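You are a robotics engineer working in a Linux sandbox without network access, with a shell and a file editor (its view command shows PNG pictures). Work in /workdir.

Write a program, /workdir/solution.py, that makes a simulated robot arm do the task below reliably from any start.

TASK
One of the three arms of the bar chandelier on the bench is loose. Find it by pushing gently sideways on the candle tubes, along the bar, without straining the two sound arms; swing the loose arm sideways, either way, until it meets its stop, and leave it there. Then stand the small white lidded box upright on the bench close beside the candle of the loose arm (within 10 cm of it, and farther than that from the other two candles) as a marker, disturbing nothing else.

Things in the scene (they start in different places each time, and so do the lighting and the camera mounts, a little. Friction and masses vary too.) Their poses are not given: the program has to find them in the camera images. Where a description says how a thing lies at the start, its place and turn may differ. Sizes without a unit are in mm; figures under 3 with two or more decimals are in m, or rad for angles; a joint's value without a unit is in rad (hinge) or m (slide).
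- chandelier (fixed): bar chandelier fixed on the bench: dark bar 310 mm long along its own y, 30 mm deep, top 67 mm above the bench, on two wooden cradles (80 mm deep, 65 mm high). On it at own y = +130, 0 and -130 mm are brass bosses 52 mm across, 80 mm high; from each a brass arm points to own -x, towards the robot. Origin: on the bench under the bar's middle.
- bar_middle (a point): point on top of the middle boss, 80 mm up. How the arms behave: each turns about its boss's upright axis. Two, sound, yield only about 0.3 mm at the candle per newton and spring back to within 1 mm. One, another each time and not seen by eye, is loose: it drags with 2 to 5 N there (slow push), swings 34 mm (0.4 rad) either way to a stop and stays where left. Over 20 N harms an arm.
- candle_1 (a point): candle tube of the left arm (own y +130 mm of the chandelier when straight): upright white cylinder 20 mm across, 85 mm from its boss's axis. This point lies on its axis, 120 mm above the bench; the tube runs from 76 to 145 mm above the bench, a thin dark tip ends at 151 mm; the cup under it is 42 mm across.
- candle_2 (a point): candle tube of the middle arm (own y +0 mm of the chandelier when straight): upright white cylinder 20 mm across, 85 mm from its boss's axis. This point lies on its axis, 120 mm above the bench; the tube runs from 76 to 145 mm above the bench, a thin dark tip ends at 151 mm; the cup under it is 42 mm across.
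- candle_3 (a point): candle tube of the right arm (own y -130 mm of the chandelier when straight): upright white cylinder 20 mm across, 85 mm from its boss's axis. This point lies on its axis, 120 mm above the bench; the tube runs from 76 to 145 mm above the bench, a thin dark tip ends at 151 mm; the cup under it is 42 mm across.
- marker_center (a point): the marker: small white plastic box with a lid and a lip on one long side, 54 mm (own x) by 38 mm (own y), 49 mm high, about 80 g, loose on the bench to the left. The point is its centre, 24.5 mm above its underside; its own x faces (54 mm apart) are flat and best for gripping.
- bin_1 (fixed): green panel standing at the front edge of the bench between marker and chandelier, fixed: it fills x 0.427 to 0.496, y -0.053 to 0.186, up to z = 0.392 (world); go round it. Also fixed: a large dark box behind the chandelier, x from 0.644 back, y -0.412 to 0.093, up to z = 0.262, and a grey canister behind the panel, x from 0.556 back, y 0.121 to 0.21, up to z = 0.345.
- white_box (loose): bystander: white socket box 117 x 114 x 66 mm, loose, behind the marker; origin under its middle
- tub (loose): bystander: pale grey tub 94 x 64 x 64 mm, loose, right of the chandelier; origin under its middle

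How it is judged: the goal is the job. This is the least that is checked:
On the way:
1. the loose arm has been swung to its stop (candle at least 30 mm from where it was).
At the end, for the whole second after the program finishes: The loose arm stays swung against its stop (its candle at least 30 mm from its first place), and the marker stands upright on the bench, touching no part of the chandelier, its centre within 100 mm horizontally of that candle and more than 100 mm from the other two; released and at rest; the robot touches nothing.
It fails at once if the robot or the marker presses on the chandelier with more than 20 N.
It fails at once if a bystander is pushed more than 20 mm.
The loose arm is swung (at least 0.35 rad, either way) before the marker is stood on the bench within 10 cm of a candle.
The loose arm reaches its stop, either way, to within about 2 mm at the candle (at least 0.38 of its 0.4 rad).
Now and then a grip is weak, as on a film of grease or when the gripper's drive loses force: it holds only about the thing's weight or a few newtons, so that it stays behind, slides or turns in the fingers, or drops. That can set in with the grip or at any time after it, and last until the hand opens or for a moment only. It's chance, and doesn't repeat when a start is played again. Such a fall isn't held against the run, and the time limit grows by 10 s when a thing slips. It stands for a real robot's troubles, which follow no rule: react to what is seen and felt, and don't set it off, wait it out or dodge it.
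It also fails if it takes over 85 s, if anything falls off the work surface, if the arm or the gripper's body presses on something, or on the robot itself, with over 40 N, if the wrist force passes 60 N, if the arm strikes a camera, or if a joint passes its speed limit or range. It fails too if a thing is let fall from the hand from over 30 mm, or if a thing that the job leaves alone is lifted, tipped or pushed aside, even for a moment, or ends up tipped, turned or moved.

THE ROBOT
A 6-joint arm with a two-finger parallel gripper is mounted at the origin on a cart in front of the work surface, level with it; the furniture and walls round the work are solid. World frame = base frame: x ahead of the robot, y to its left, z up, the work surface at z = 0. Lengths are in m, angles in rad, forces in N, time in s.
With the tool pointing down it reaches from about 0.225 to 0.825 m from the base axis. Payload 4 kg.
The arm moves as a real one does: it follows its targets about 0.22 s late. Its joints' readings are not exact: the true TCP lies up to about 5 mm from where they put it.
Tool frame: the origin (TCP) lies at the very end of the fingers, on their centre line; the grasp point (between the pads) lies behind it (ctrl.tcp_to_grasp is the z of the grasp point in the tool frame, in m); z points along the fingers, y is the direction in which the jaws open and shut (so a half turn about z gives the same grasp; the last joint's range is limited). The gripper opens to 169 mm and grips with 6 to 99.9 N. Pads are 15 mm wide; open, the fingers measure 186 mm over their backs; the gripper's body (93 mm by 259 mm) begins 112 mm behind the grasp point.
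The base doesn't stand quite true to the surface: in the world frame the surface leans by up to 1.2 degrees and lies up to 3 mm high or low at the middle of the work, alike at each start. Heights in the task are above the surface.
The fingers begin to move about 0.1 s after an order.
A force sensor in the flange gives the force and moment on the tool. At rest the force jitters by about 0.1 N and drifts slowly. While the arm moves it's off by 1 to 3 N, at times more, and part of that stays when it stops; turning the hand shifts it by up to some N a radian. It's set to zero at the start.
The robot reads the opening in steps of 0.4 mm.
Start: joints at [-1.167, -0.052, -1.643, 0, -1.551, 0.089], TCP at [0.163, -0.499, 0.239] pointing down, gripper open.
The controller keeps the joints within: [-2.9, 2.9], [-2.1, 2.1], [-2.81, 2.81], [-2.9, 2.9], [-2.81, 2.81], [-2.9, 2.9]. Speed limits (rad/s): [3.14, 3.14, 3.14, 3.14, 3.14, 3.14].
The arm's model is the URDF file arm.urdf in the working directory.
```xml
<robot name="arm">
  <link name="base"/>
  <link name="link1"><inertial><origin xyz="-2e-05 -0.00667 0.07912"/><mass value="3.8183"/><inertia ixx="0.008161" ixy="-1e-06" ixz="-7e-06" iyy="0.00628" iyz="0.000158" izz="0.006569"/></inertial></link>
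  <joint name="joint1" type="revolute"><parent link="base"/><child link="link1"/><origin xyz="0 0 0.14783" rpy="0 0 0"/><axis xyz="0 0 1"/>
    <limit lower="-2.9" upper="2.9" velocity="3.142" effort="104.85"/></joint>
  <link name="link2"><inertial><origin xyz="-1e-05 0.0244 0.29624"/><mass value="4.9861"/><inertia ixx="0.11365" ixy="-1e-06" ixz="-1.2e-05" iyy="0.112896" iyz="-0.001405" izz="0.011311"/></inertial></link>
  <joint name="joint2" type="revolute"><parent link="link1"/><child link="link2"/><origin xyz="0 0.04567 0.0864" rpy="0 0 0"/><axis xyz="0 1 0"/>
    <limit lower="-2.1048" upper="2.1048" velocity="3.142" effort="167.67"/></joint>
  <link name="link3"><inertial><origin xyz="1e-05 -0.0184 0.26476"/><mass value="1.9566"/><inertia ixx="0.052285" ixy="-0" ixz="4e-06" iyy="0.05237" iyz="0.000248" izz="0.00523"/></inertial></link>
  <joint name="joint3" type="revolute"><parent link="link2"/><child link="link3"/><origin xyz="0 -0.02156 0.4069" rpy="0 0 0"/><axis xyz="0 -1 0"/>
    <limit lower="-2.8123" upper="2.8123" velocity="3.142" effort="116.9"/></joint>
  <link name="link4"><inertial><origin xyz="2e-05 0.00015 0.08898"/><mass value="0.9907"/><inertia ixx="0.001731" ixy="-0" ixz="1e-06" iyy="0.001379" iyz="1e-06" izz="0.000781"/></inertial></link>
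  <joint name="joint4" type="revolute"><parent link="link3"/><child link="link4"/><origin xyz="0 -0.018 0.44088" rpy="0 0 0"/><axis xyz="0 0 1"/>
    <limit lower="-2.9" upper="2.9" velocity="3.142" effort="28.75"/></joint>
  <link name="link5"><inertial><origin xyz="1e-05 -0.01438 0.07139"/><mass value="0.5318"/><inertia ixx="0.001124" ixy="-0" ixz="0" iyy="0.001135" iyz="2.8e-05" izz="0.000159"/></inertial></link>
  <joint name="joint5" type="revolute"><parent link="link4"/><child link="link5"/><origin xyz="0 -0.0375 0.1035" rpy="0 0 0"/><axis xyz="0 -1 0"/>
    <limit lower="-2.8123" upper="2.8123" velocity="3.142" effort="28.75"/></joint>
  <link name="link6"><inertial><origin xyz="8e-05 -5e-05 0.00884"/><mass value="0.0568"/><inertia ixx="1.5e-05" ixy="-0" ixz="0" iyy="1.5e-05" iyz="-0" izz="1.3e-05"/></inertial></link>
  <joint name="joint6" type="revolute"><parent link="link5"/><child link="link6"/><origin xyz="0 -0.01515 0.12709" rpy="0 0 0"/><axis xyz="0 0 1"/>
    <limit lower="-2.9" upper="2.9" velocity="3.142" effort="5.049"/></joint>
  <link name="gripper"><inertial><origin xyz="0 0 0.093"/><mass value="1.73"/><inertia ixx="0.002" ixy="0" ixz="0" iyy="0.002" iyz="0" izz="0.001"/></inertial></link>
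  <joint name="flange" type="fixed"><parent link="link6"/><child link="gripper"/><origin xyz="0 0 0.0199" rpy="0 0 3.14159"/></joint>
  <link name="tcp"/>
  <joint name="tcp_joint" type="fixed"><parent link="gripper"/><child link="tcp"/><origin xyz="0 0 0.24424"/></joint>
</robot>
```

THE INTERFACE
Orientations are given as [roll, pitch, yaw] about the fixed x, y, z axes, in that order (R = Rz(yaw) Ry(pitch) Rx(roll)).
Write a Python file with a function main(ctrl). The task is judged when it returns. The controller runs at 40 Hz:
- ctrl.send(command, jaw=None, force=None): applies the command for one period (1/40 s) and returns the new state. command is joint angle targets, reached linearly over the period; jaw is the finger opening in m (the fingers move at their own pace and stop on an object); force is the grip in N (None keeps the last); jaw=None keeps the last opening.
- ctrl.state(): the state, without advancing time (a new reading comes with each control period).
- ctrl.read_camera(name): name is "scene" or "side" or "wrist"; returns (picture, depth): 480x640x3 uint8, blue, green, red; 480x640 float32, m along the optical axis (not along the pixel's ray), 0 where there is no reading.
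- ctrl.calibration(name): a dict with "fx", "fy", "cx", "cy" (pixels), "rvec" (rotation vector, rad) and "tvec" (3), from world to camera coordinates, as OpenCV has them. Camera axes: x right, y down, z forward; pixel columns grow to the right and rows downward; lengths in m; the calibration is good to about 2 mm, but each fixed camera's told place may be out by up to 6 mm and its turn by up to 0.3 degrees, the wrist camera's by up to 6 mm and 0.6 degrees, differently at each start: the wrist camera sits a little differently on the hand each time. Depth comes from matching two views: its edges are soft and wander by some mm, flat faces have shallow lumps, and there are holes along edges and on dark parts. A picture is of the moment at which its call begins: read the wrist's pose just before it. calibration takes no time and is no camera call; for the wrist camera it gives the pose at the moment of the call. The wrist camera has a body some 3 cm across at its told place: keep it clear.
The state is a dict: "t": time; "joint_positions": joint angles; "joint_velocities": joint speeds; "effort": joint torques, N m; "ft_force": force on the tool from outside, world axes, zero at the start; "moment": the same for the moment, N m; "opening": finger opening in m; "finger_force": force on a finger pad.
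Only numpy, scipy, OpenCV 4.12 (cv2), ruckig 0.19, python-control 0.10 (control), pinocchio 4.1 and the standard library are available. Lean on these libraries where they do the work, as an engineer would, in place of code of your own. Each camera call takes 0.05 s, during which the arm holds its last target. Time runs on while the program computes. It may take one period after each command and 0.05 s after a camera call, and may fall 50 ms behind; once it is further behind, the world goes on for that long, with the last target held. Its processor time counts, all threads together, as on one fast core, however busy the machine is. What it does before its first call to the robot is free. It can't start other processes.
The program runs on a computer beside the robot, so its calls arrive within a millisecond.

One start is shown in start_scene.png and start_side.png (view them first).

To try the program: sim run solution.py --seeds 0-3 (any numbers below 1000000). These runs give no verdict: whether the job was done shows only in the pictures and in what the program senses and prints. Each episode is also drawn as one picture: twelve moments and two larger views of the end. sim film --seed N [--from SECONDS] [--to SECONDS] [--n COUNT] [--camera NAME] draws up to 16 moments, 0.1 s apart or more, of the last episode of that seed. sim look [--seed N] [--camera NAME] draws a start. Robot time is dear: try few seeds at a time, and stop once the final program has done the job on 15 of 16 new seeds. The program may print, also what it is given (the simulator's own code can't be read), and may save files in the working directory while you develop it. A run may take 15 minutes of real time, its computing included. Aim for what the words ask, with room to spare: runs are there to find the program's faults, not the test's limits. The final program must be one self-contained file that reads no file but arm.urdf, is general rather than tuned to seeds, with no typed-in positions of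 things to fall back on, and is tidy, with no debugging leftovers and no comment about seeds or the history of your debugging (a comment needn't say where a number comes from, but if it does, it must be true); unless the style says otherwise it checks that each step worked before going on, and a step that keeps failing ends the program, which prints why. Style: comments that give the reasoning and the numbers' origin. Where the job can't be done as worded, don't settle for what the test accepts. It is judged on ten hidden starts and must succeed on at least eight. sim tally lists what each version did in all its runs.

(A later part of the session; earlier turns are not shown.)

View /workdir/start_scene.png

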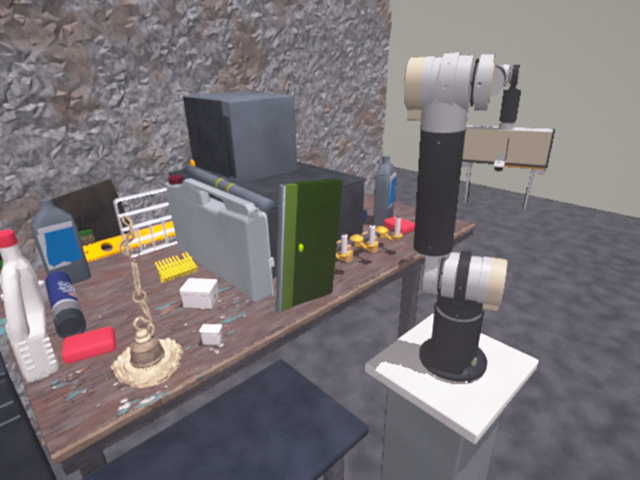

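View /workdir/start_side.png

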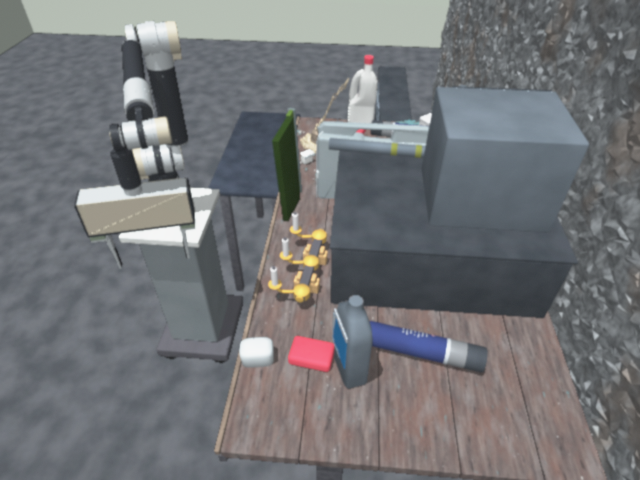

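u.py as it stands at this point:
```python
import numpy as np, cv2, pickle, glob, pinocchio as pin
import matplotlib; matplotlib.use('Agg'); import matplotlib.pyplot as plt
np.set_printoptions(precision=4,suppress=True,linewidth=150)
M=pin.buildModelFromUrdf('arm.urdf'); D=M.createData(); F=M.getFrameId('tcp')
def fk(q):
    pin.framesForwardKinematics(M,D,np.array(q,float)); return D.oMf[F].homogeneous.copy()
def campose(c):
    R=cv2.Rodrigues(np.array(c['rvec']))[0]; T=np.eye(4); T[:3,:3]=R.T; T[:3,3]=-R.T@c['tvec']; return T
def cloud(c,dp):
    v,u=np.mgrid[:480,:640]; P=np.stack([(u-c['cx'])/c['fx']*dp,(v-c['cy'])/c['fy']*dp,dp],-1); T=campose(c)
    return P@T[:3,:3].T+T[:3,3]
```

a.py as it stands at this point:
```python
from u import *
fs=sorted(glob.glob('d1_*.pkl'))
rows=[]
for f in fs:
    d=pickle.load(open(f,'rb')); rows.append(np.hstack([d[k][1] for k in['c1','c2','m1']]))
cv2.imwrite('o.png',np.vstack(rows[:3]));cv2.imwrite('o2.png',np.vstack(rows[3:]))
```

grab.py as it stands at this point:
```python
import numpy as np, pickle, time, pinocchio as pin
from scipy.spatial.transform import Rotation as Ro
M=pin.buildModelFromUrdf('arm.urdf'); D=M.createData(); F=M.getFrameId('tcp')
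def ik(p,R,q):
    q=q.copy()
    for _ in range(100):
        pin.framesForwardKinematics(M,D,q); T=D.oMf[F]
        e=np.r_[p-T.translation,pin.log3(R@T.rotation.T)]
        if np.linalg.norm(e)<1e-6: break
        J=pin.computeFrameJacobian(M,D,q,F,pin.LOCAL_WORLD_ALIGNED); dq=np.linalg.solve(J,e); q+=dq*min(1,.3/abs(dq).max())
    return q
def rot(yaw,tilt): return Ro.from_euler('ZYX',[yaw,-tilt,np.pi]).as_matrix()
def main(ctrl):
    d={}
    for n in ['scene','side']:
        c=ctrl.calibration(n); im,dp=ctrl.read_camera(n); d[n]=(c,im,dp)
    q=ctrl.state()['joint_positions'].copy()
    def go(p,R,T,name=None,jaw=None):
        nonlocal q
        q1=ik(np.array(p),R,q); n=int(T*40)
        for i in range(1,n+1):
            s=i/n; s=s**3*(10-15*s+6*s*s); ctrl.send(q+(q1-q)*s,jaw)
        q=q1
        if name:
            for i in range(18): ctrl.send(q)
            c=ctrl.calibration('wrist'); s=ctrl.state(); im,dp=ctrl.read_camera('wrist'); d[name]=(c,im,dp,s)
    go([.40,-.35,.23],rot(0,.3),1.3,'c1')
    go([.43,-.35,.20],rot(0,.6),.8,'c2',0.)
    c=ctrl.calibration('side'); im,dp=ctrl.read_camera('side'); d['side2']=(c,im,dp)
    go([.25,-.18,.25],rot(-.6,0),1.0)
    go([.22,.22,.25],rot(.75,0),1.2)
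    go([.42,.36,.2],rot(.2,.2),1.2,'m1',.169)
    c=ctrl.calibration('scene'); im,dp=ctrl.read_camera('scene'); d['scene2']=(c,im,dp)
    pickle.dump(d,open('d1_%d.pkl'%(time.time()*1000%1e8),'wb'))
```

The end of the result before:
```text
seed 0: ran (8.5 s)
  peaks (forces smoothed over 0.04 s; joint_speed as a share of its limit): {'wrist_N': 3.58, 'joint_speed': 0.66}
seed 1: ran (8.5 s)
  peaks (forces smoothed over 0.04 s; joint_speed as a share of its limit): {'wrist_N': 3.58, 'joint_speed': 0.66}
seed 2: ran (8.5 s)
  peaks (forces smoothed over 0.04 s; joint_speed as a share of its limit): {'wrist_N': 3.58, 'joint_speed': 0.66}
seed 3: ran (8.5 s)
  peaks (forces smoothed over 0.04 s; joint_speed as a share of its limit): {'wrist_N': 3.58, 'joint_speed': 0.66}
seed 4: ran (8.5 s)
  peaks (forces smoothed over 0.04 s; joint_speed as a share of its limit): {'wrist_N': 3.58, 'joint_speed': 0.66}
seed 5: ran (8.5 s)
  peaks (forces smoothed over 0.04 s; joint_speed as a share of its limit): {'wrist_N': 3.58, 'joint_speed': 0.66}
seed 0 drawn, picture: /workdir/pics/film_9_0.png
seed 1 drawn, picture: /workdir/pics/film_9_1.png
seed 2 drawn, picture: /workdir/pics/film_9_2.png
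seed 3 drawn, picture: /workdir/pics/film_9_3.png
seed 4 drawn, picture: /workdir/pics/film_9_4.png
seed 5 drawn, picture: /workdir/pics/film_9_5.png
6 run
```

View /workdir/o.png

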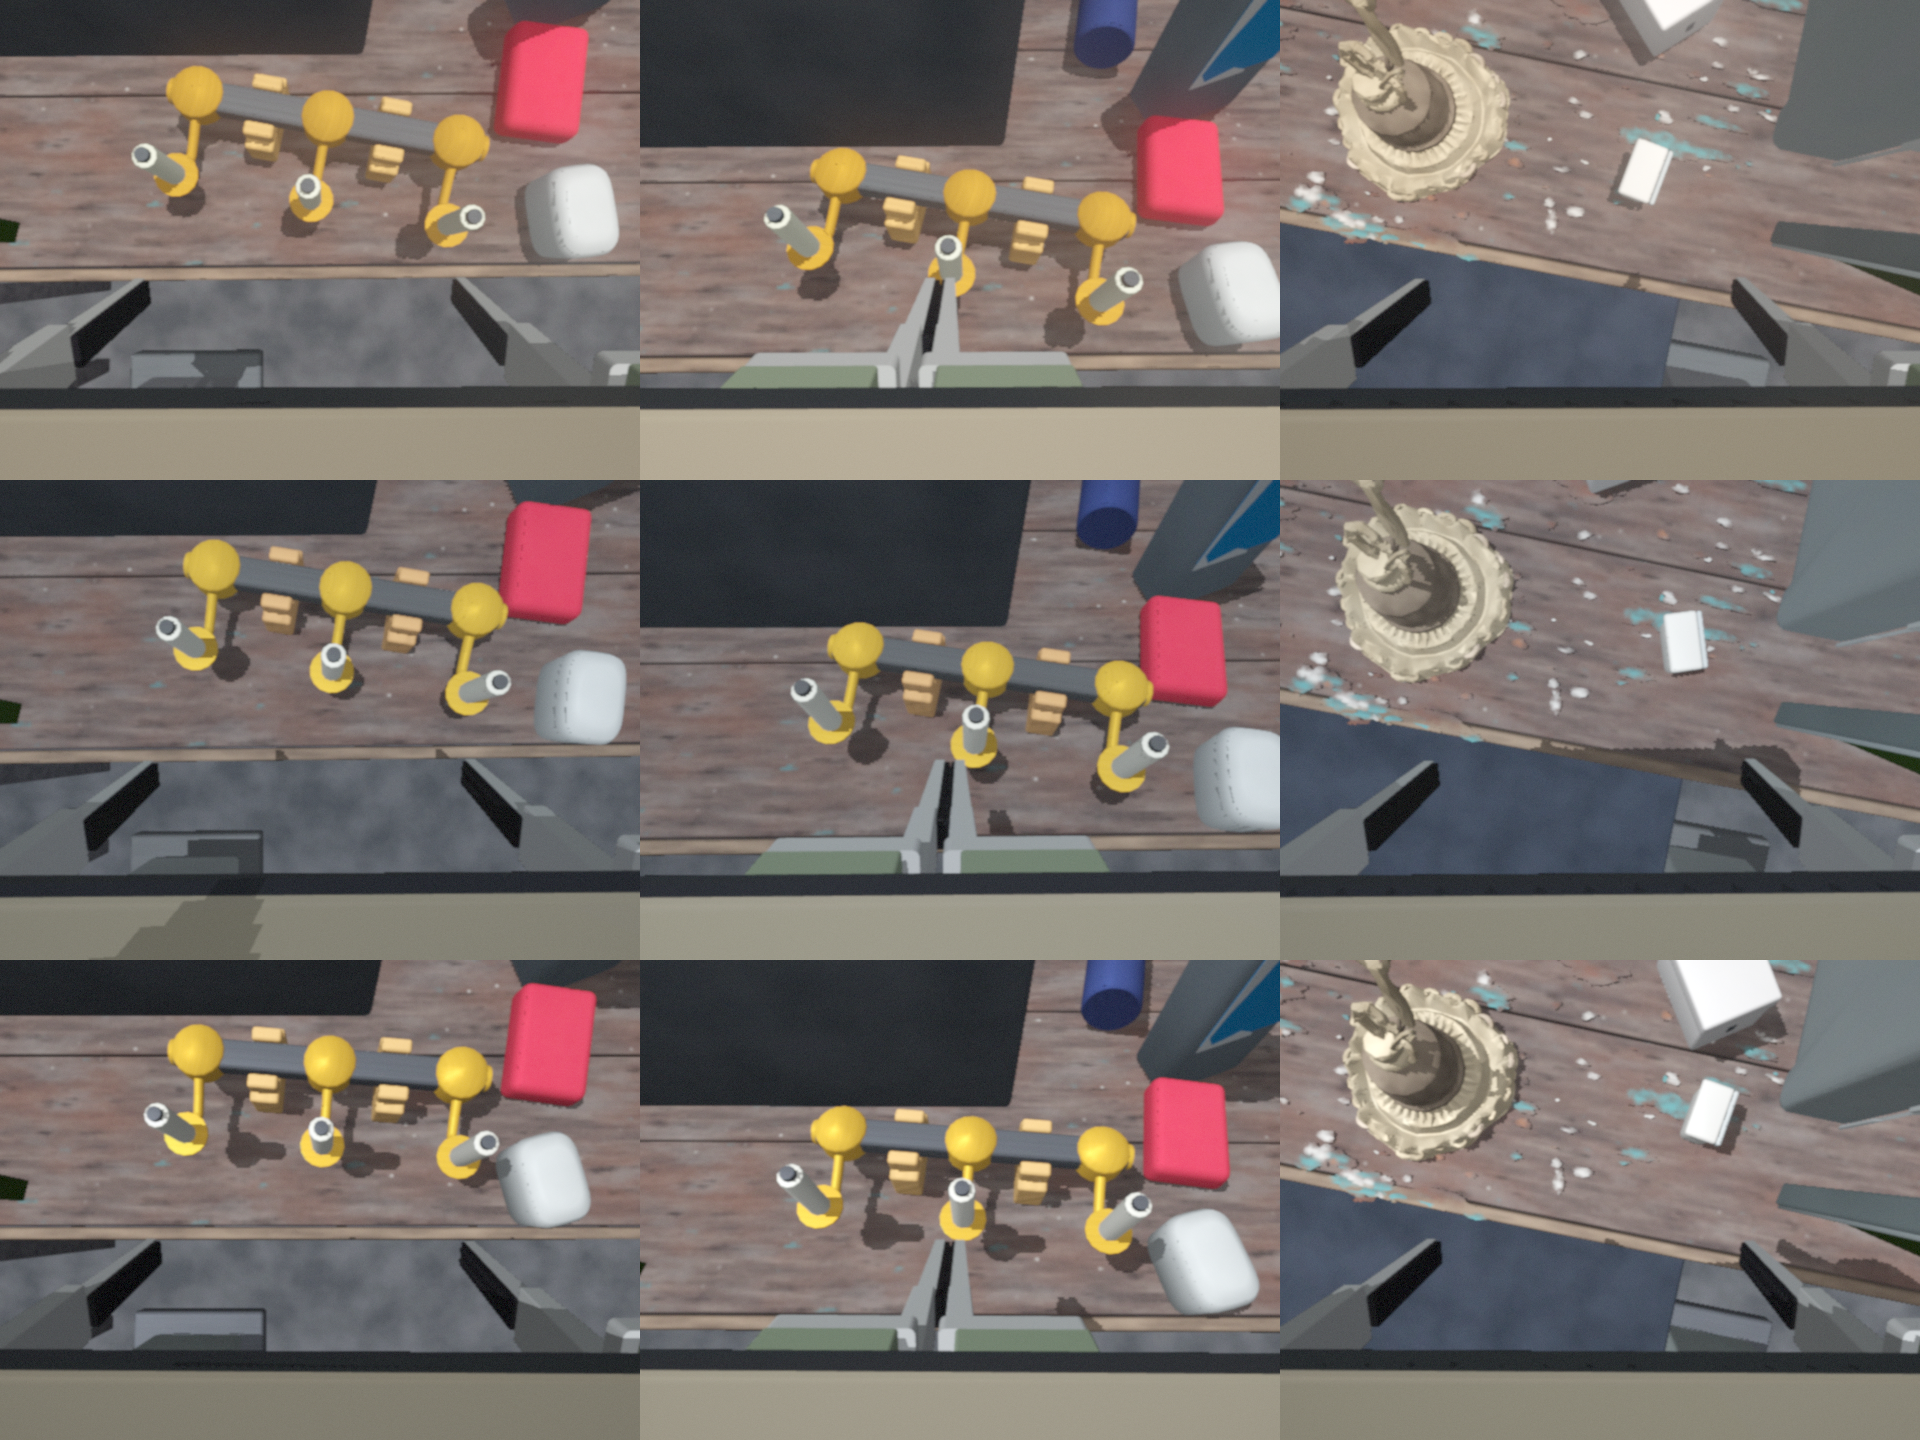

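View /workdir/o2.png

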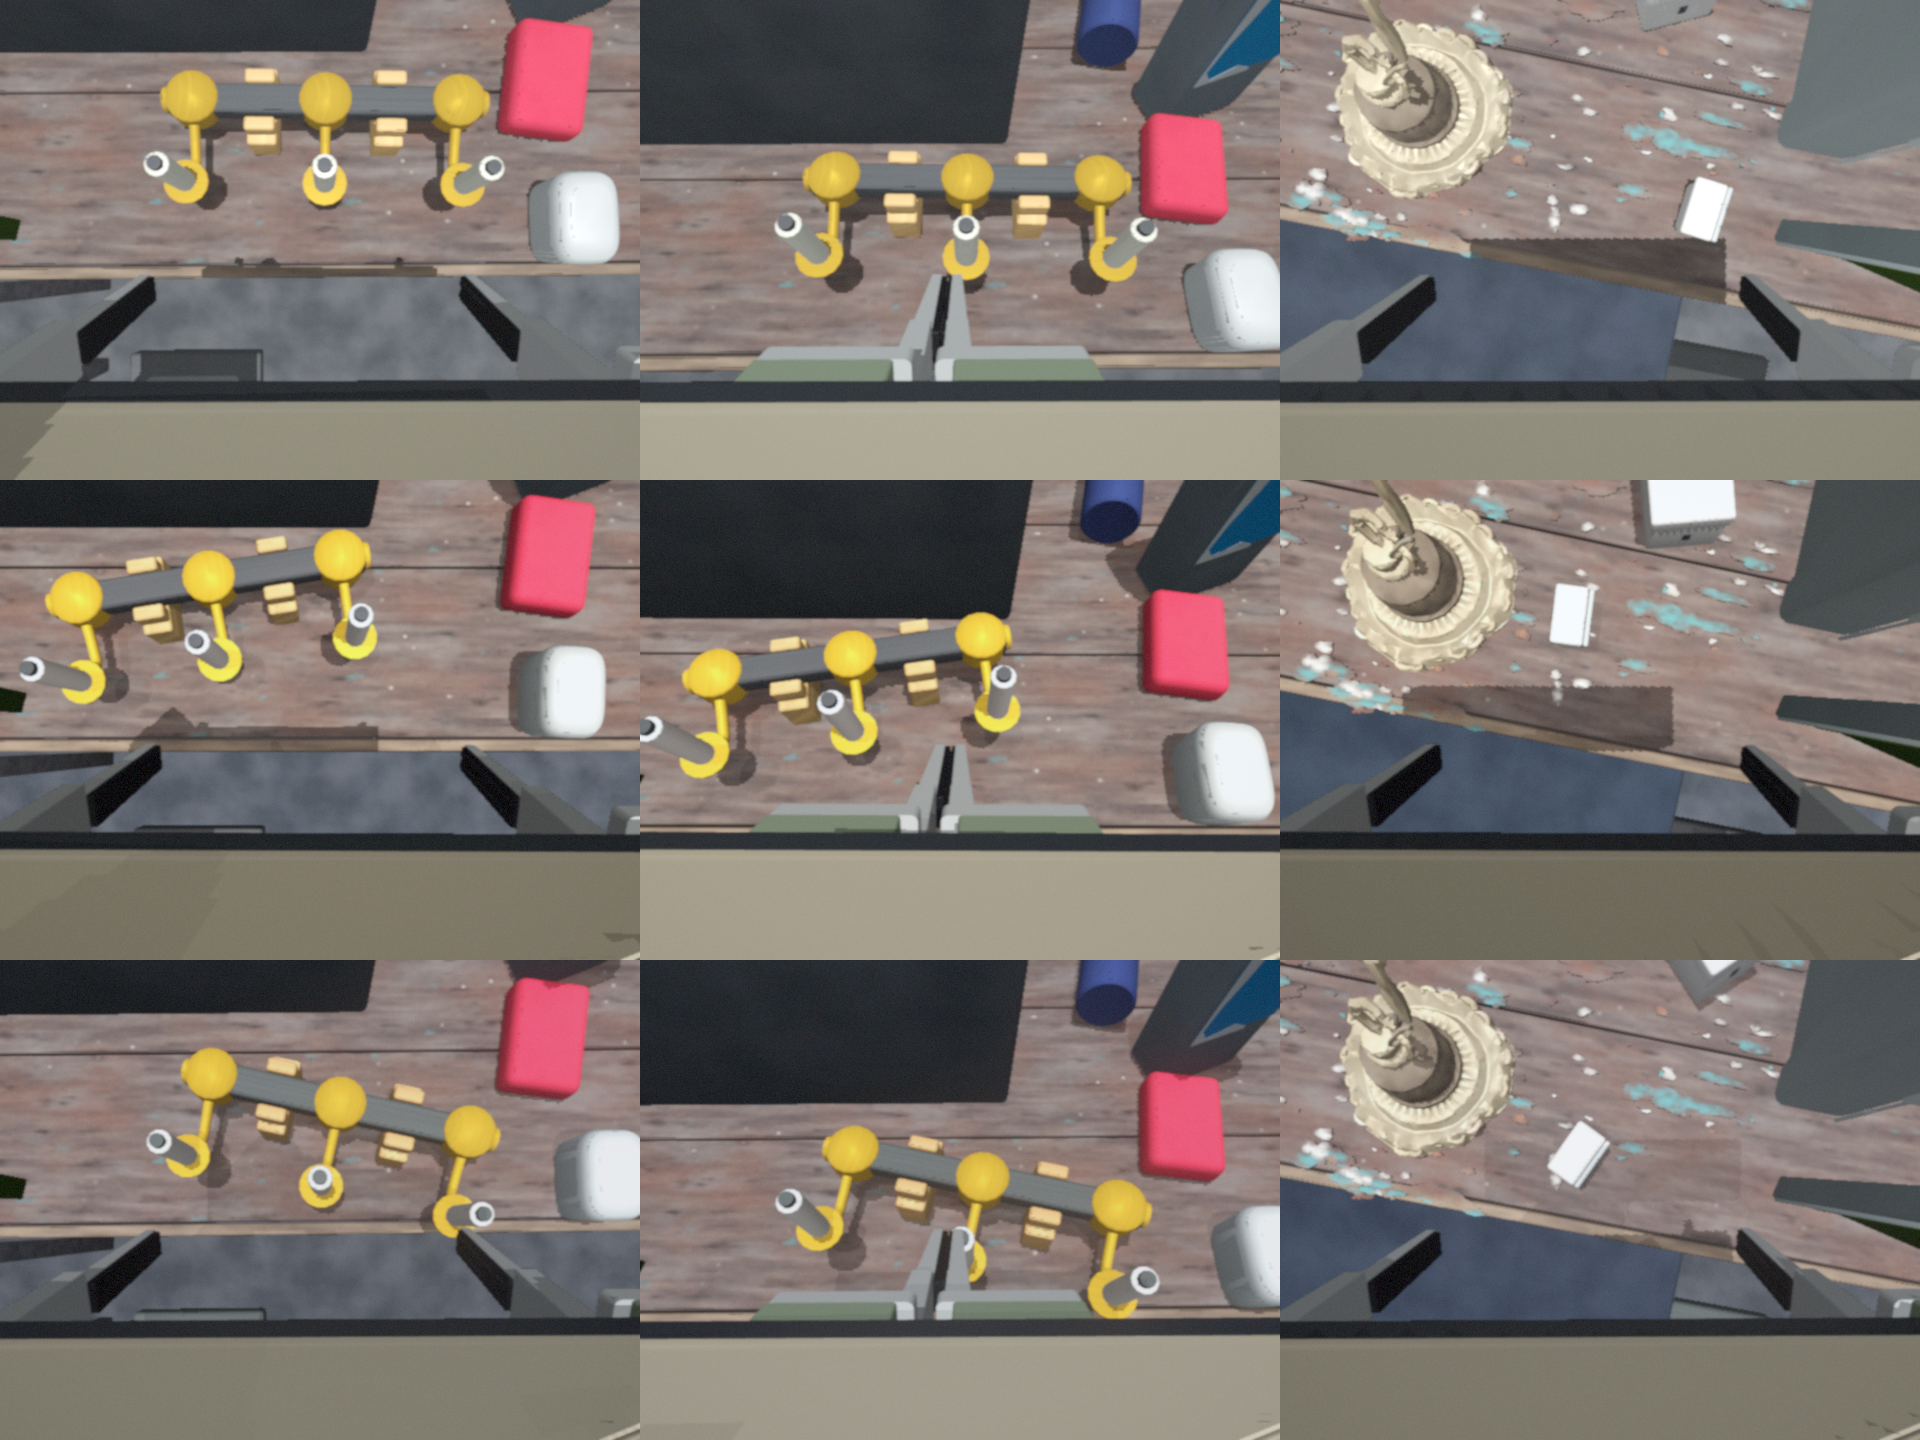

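```bash
cd /workdir; cat > a.py <<'E'
from u import *
fs=sorted(glob.glob('d1_*.pkl'))
fig,ax=plt.subplots(3,2,figsize=(22,18))
for i,f in enumerate([fs[0],fs[4],fs[5]]):
    d=pickle.load(open(f,'rb'))
    for j,n in enumerate(['c1','m1']):
        c,im,dp,s=d[n]; P=cloud(c,dp); m=(dp>0.27)&(P[...,2]>-.03)
        p=P[m];o=np.argsort(p[:,2])
        ax[i,j].scatter(-p[o,1],p[o,0],c=p[o,2],s=2,cmap='turbo',vmin=-.02,vmax=.16)
for a in ax.flat: a.set_aspect('equal'); a.grid()
plt.tight_layout();plt.savefig('o.png',dpi=90)
fig,ax=plt.subplots(2,3,figsize=(22,14))
d=pickle.load(open(fs[0],'rb'))
for i,n in enumerate(['c1','c2']):
    c,im,dp,s=d[n]; P=cloud(c,dp); T=fk(s['joint_positions']); Q=(P-T[:3,3])@T[:3,:3]; m=(dp>0)&(Q[...,2]<.02)
    ax[i,0].scatter(Q[m][:,1],Q[m][:,2],c=im[m][:,::-1]/255,s=2);ax[i,1].scatter(Q[m][:,0],Q[m][:,2],c=im[m][:,::-1]/255,s=2)
    ax[i,2].imshow(dp,vmin=.1,vmax=.55,cmap='turbo')
for a in ax.flat: a.set_aspect('equal'); a.grid()
plt.tight_layout();plt.savefig('o2.png',dpi=80)
E
python3 a.py
```

View /workdir/o.png

View /workdir/o2.png

View /workdir/pics/film_9_4.png

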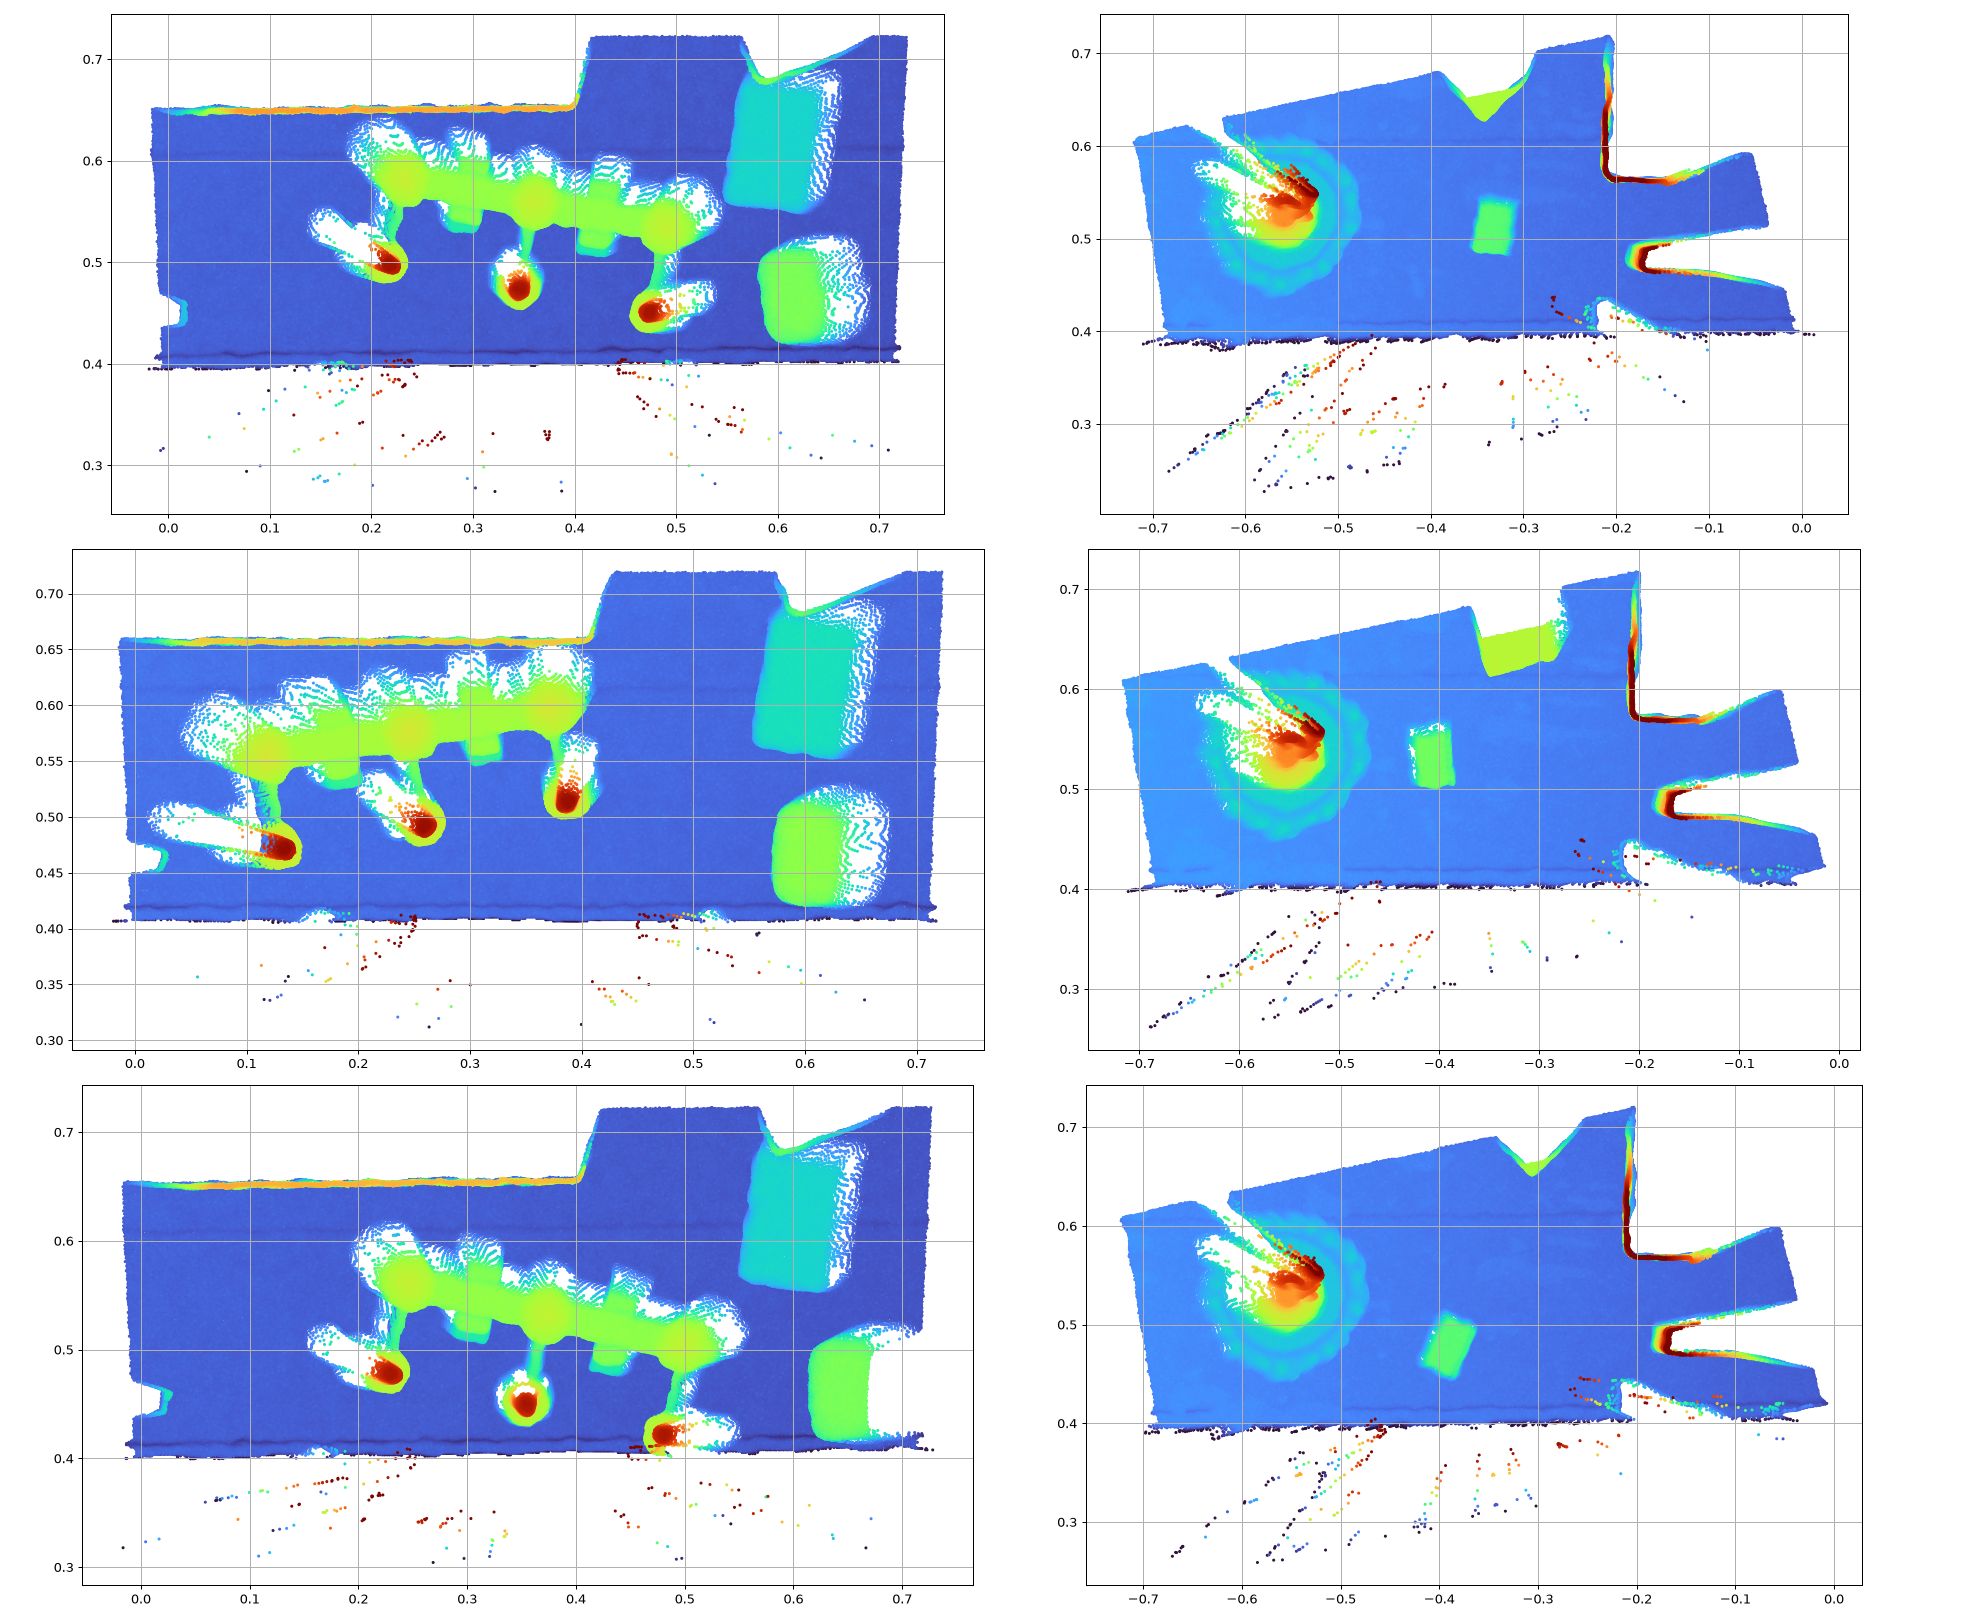

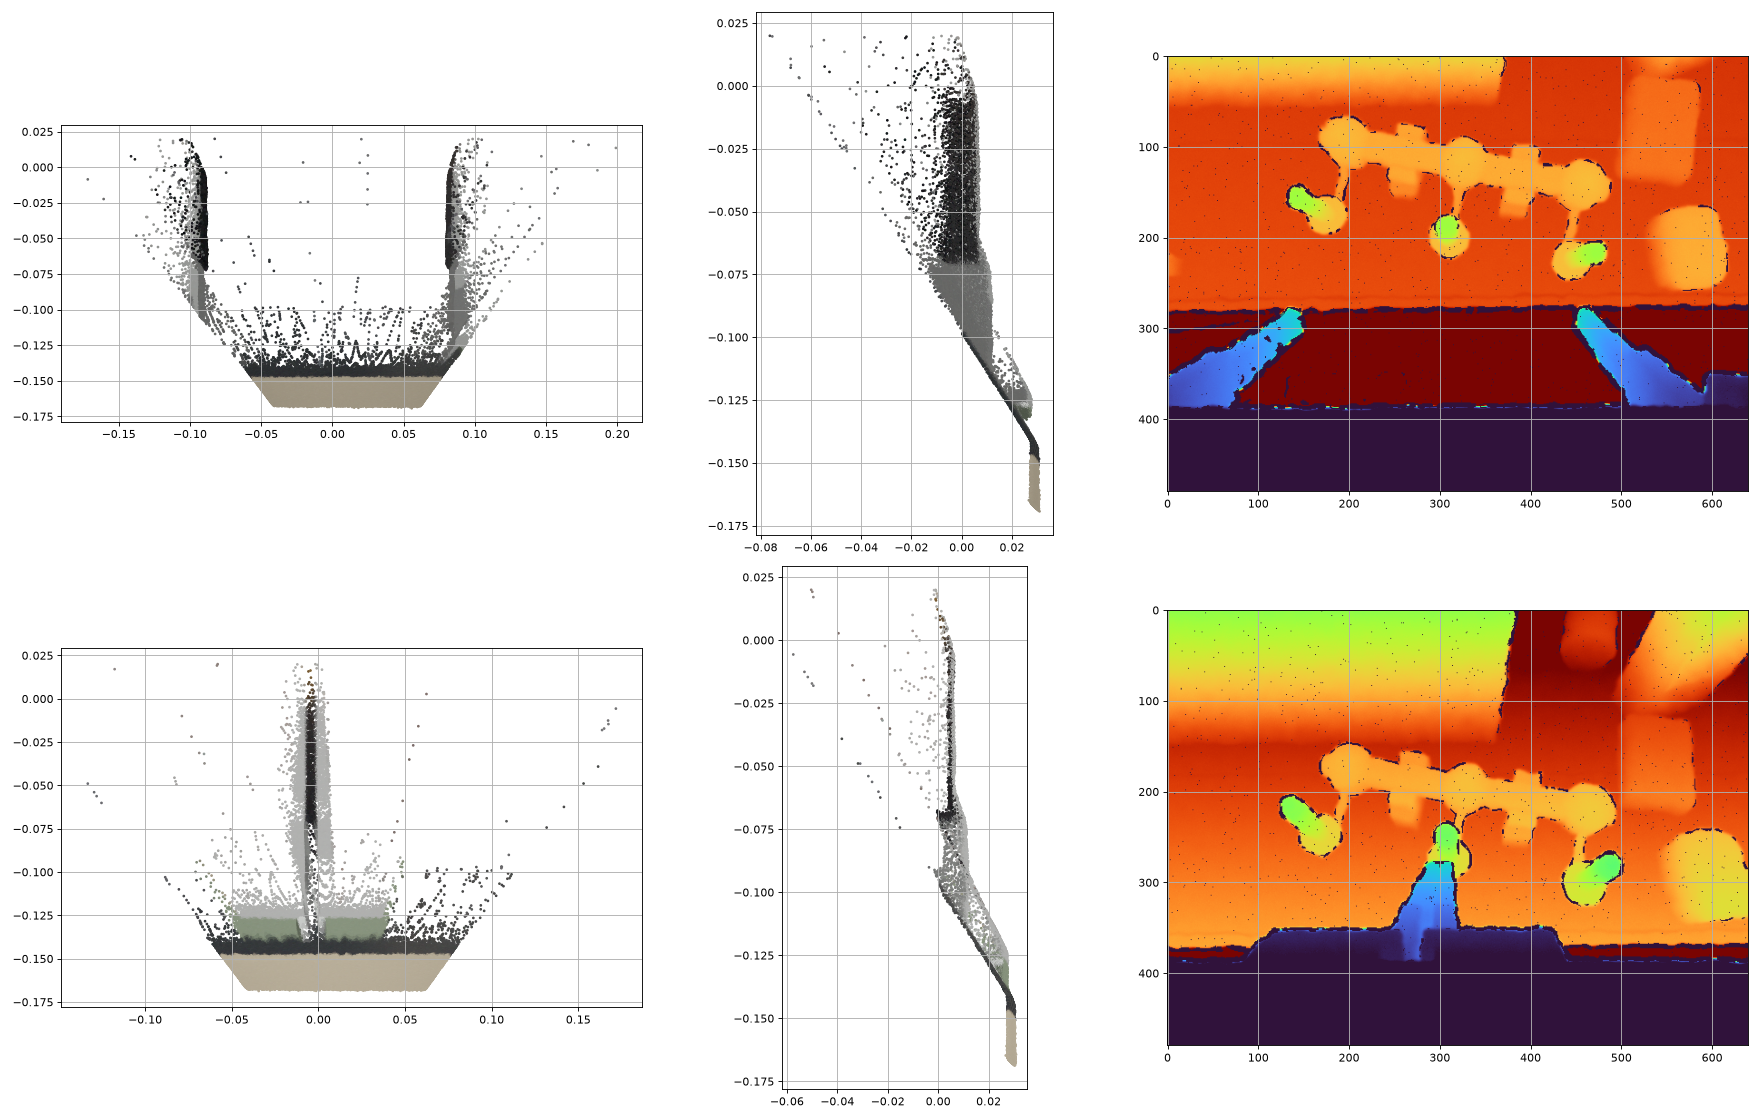

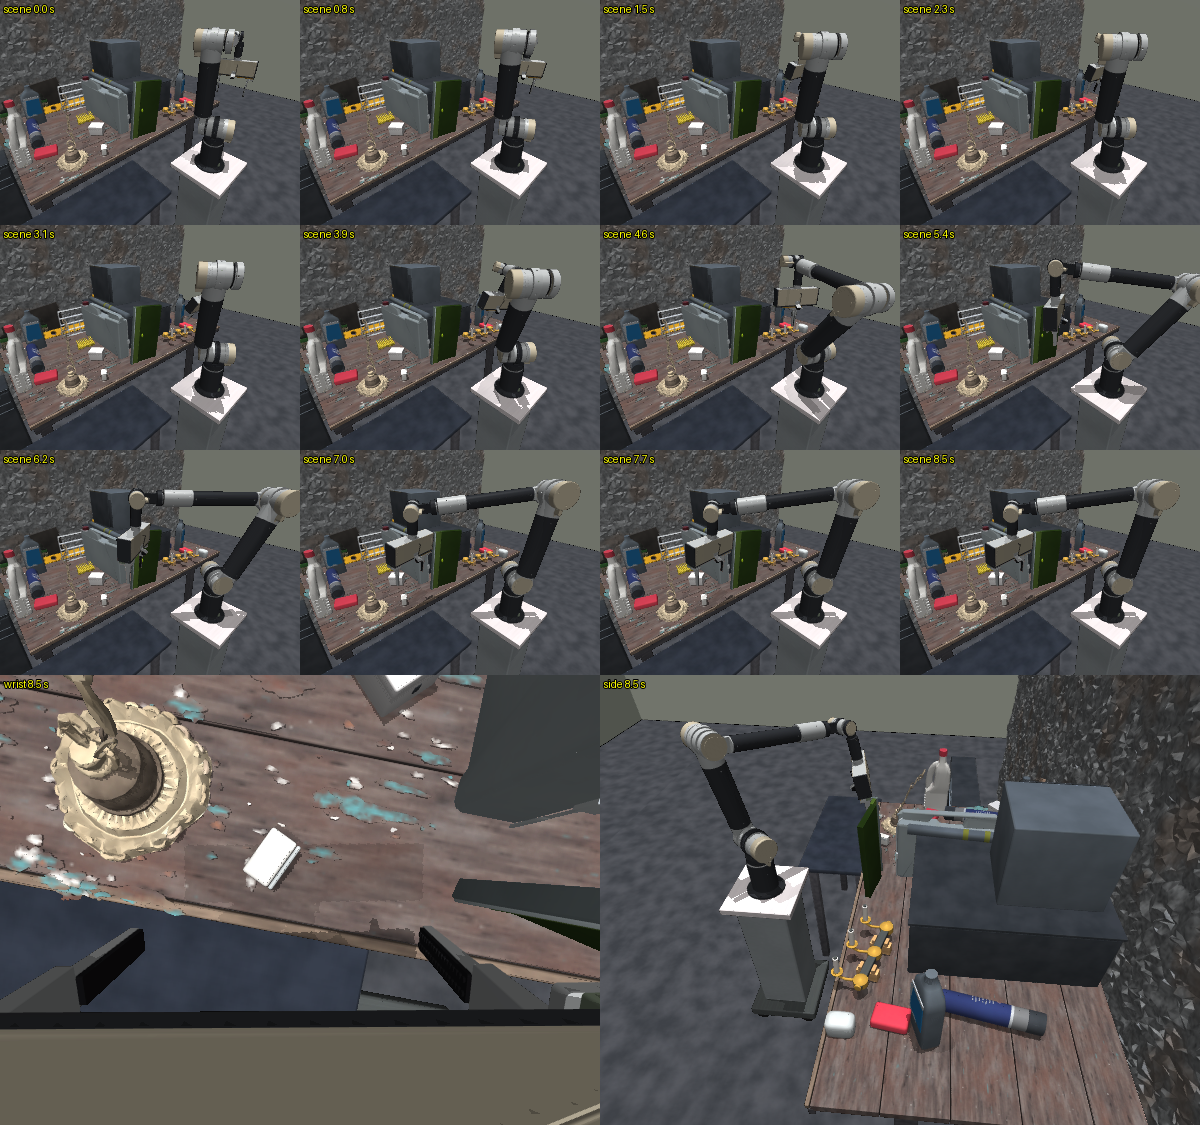

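```bash
cd /workdir; python3 - <<'E'
s=open('grab.py').read()
s=s[:s.index("    go([.40,-.35")]+'''
    log=[]
    c=ctrl.calibration('wrist'); s=ctrl.state(); im,dp=ctrl.read_camera('wrist'); d['w0']=(c,im,dp,s)
    go([.36,-.3,.2],rot(-1.57,0),1.3,'x',0.)
    p=np.array([.36,-.3,.2])
    for v,n in [(0,10),(.006,60),(0,20),(.012,40),(0,20),(-.006,60),(0,20)]:
        for i in range(n):
            p[1]+=v/40; q=ik(p,rot(-1.57,0),q); s=ctrl.send(q); log.append((p.copy(),s))
    d['log']=log
    go([.25,-.18,.25],rot(-.6,0),1.0,jaw=.06)
    go([.22,.22,.25],rot(.75,0),1.2)
    for k,y in enumerate([2.4,1.6,.8,0,-.75]):
        go([.02,.42,.27],rot(y,0),1.2 if k==0 else .7,'x')
        s=ctrl.state();c=ctrl.calibration('scene'); im,dp=ctrl.read_camera('scene'); d['h%d'%k]=(c,im,dp,s)
    pickle.dump(d,open('d2.pkl','wb'))
'''
open('grab2.py','w').write(s)
E
sim run grab2.py --seeds 6
cat > a.py <<'E'
from u import *
d=pickle.load(open('d2.pkl','rb'))
fig,ax=plt.subplots(2,4,figsize=(24,16))
for k in range(5):
    c,im,dp,s=d['h%d'%k]; P=cloud(c,dp); T=fk(s['joint_positions']); Q=(P-T[:3,3])@T[:3,:3]; 
    g=cv2.morphologyEx(dp,cv2.MORPH_GRADIENT,np.ones((3,3)))
    m=(dp>0)&(g<.012)&(Q[...,2]<.02)&(np.hypot(Q[...,0],Q[...,1])<.2)
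    ax[0,0].scatter(Q[m][:,1],-Q[m][:,2],c=im[m][:,::-1]/255,s=2);ax[0,1].scatter(Q[m][:,0],-Q[m][:,2],c=im[m][:,::-1]/255,s=2)
    m&=Q[...,2]>-.26
    ax[0,2].scatter(Q[m][:,0],Q[m][:,1],c=Q[m][:,2],s=2)
for a in ax[0,:3]: a.set_aspect('equal'); a.grid()
ax[0,3].imshow(d['h4'][1][:,150:500,::-1]);ax[1,3].imshow(d['h2'][1][:,150:500,::-1])
L=d['log']; t=[s['t'] for p,s in L]
ax[1,0].plot(t,[s['ft_force'] for p,s in L]); ax[1,1].plot(t,[p[1] for p,s in L]); ax[1,1].plot(t,[fk(s['joint_positions'])[1,3] for p,s in L])
ax[1,2].imshow(d['w0'][1][260:400,60:200,::-1])
plt.tight_layout();plt.savefig('o.png',dpi=80)
E
python3 a.py
```

View /workdir/o.png

```text
seed 6: ran (17.95 s)
  peaks (forces smoothed over 0.04 s; joint_speed as a share of its limit): {'wrist_N': 3.46, 'joint_speed': 0.65}
seed 6 drawn, picture: /workdir/pics/film_10_6.png
1 run
```

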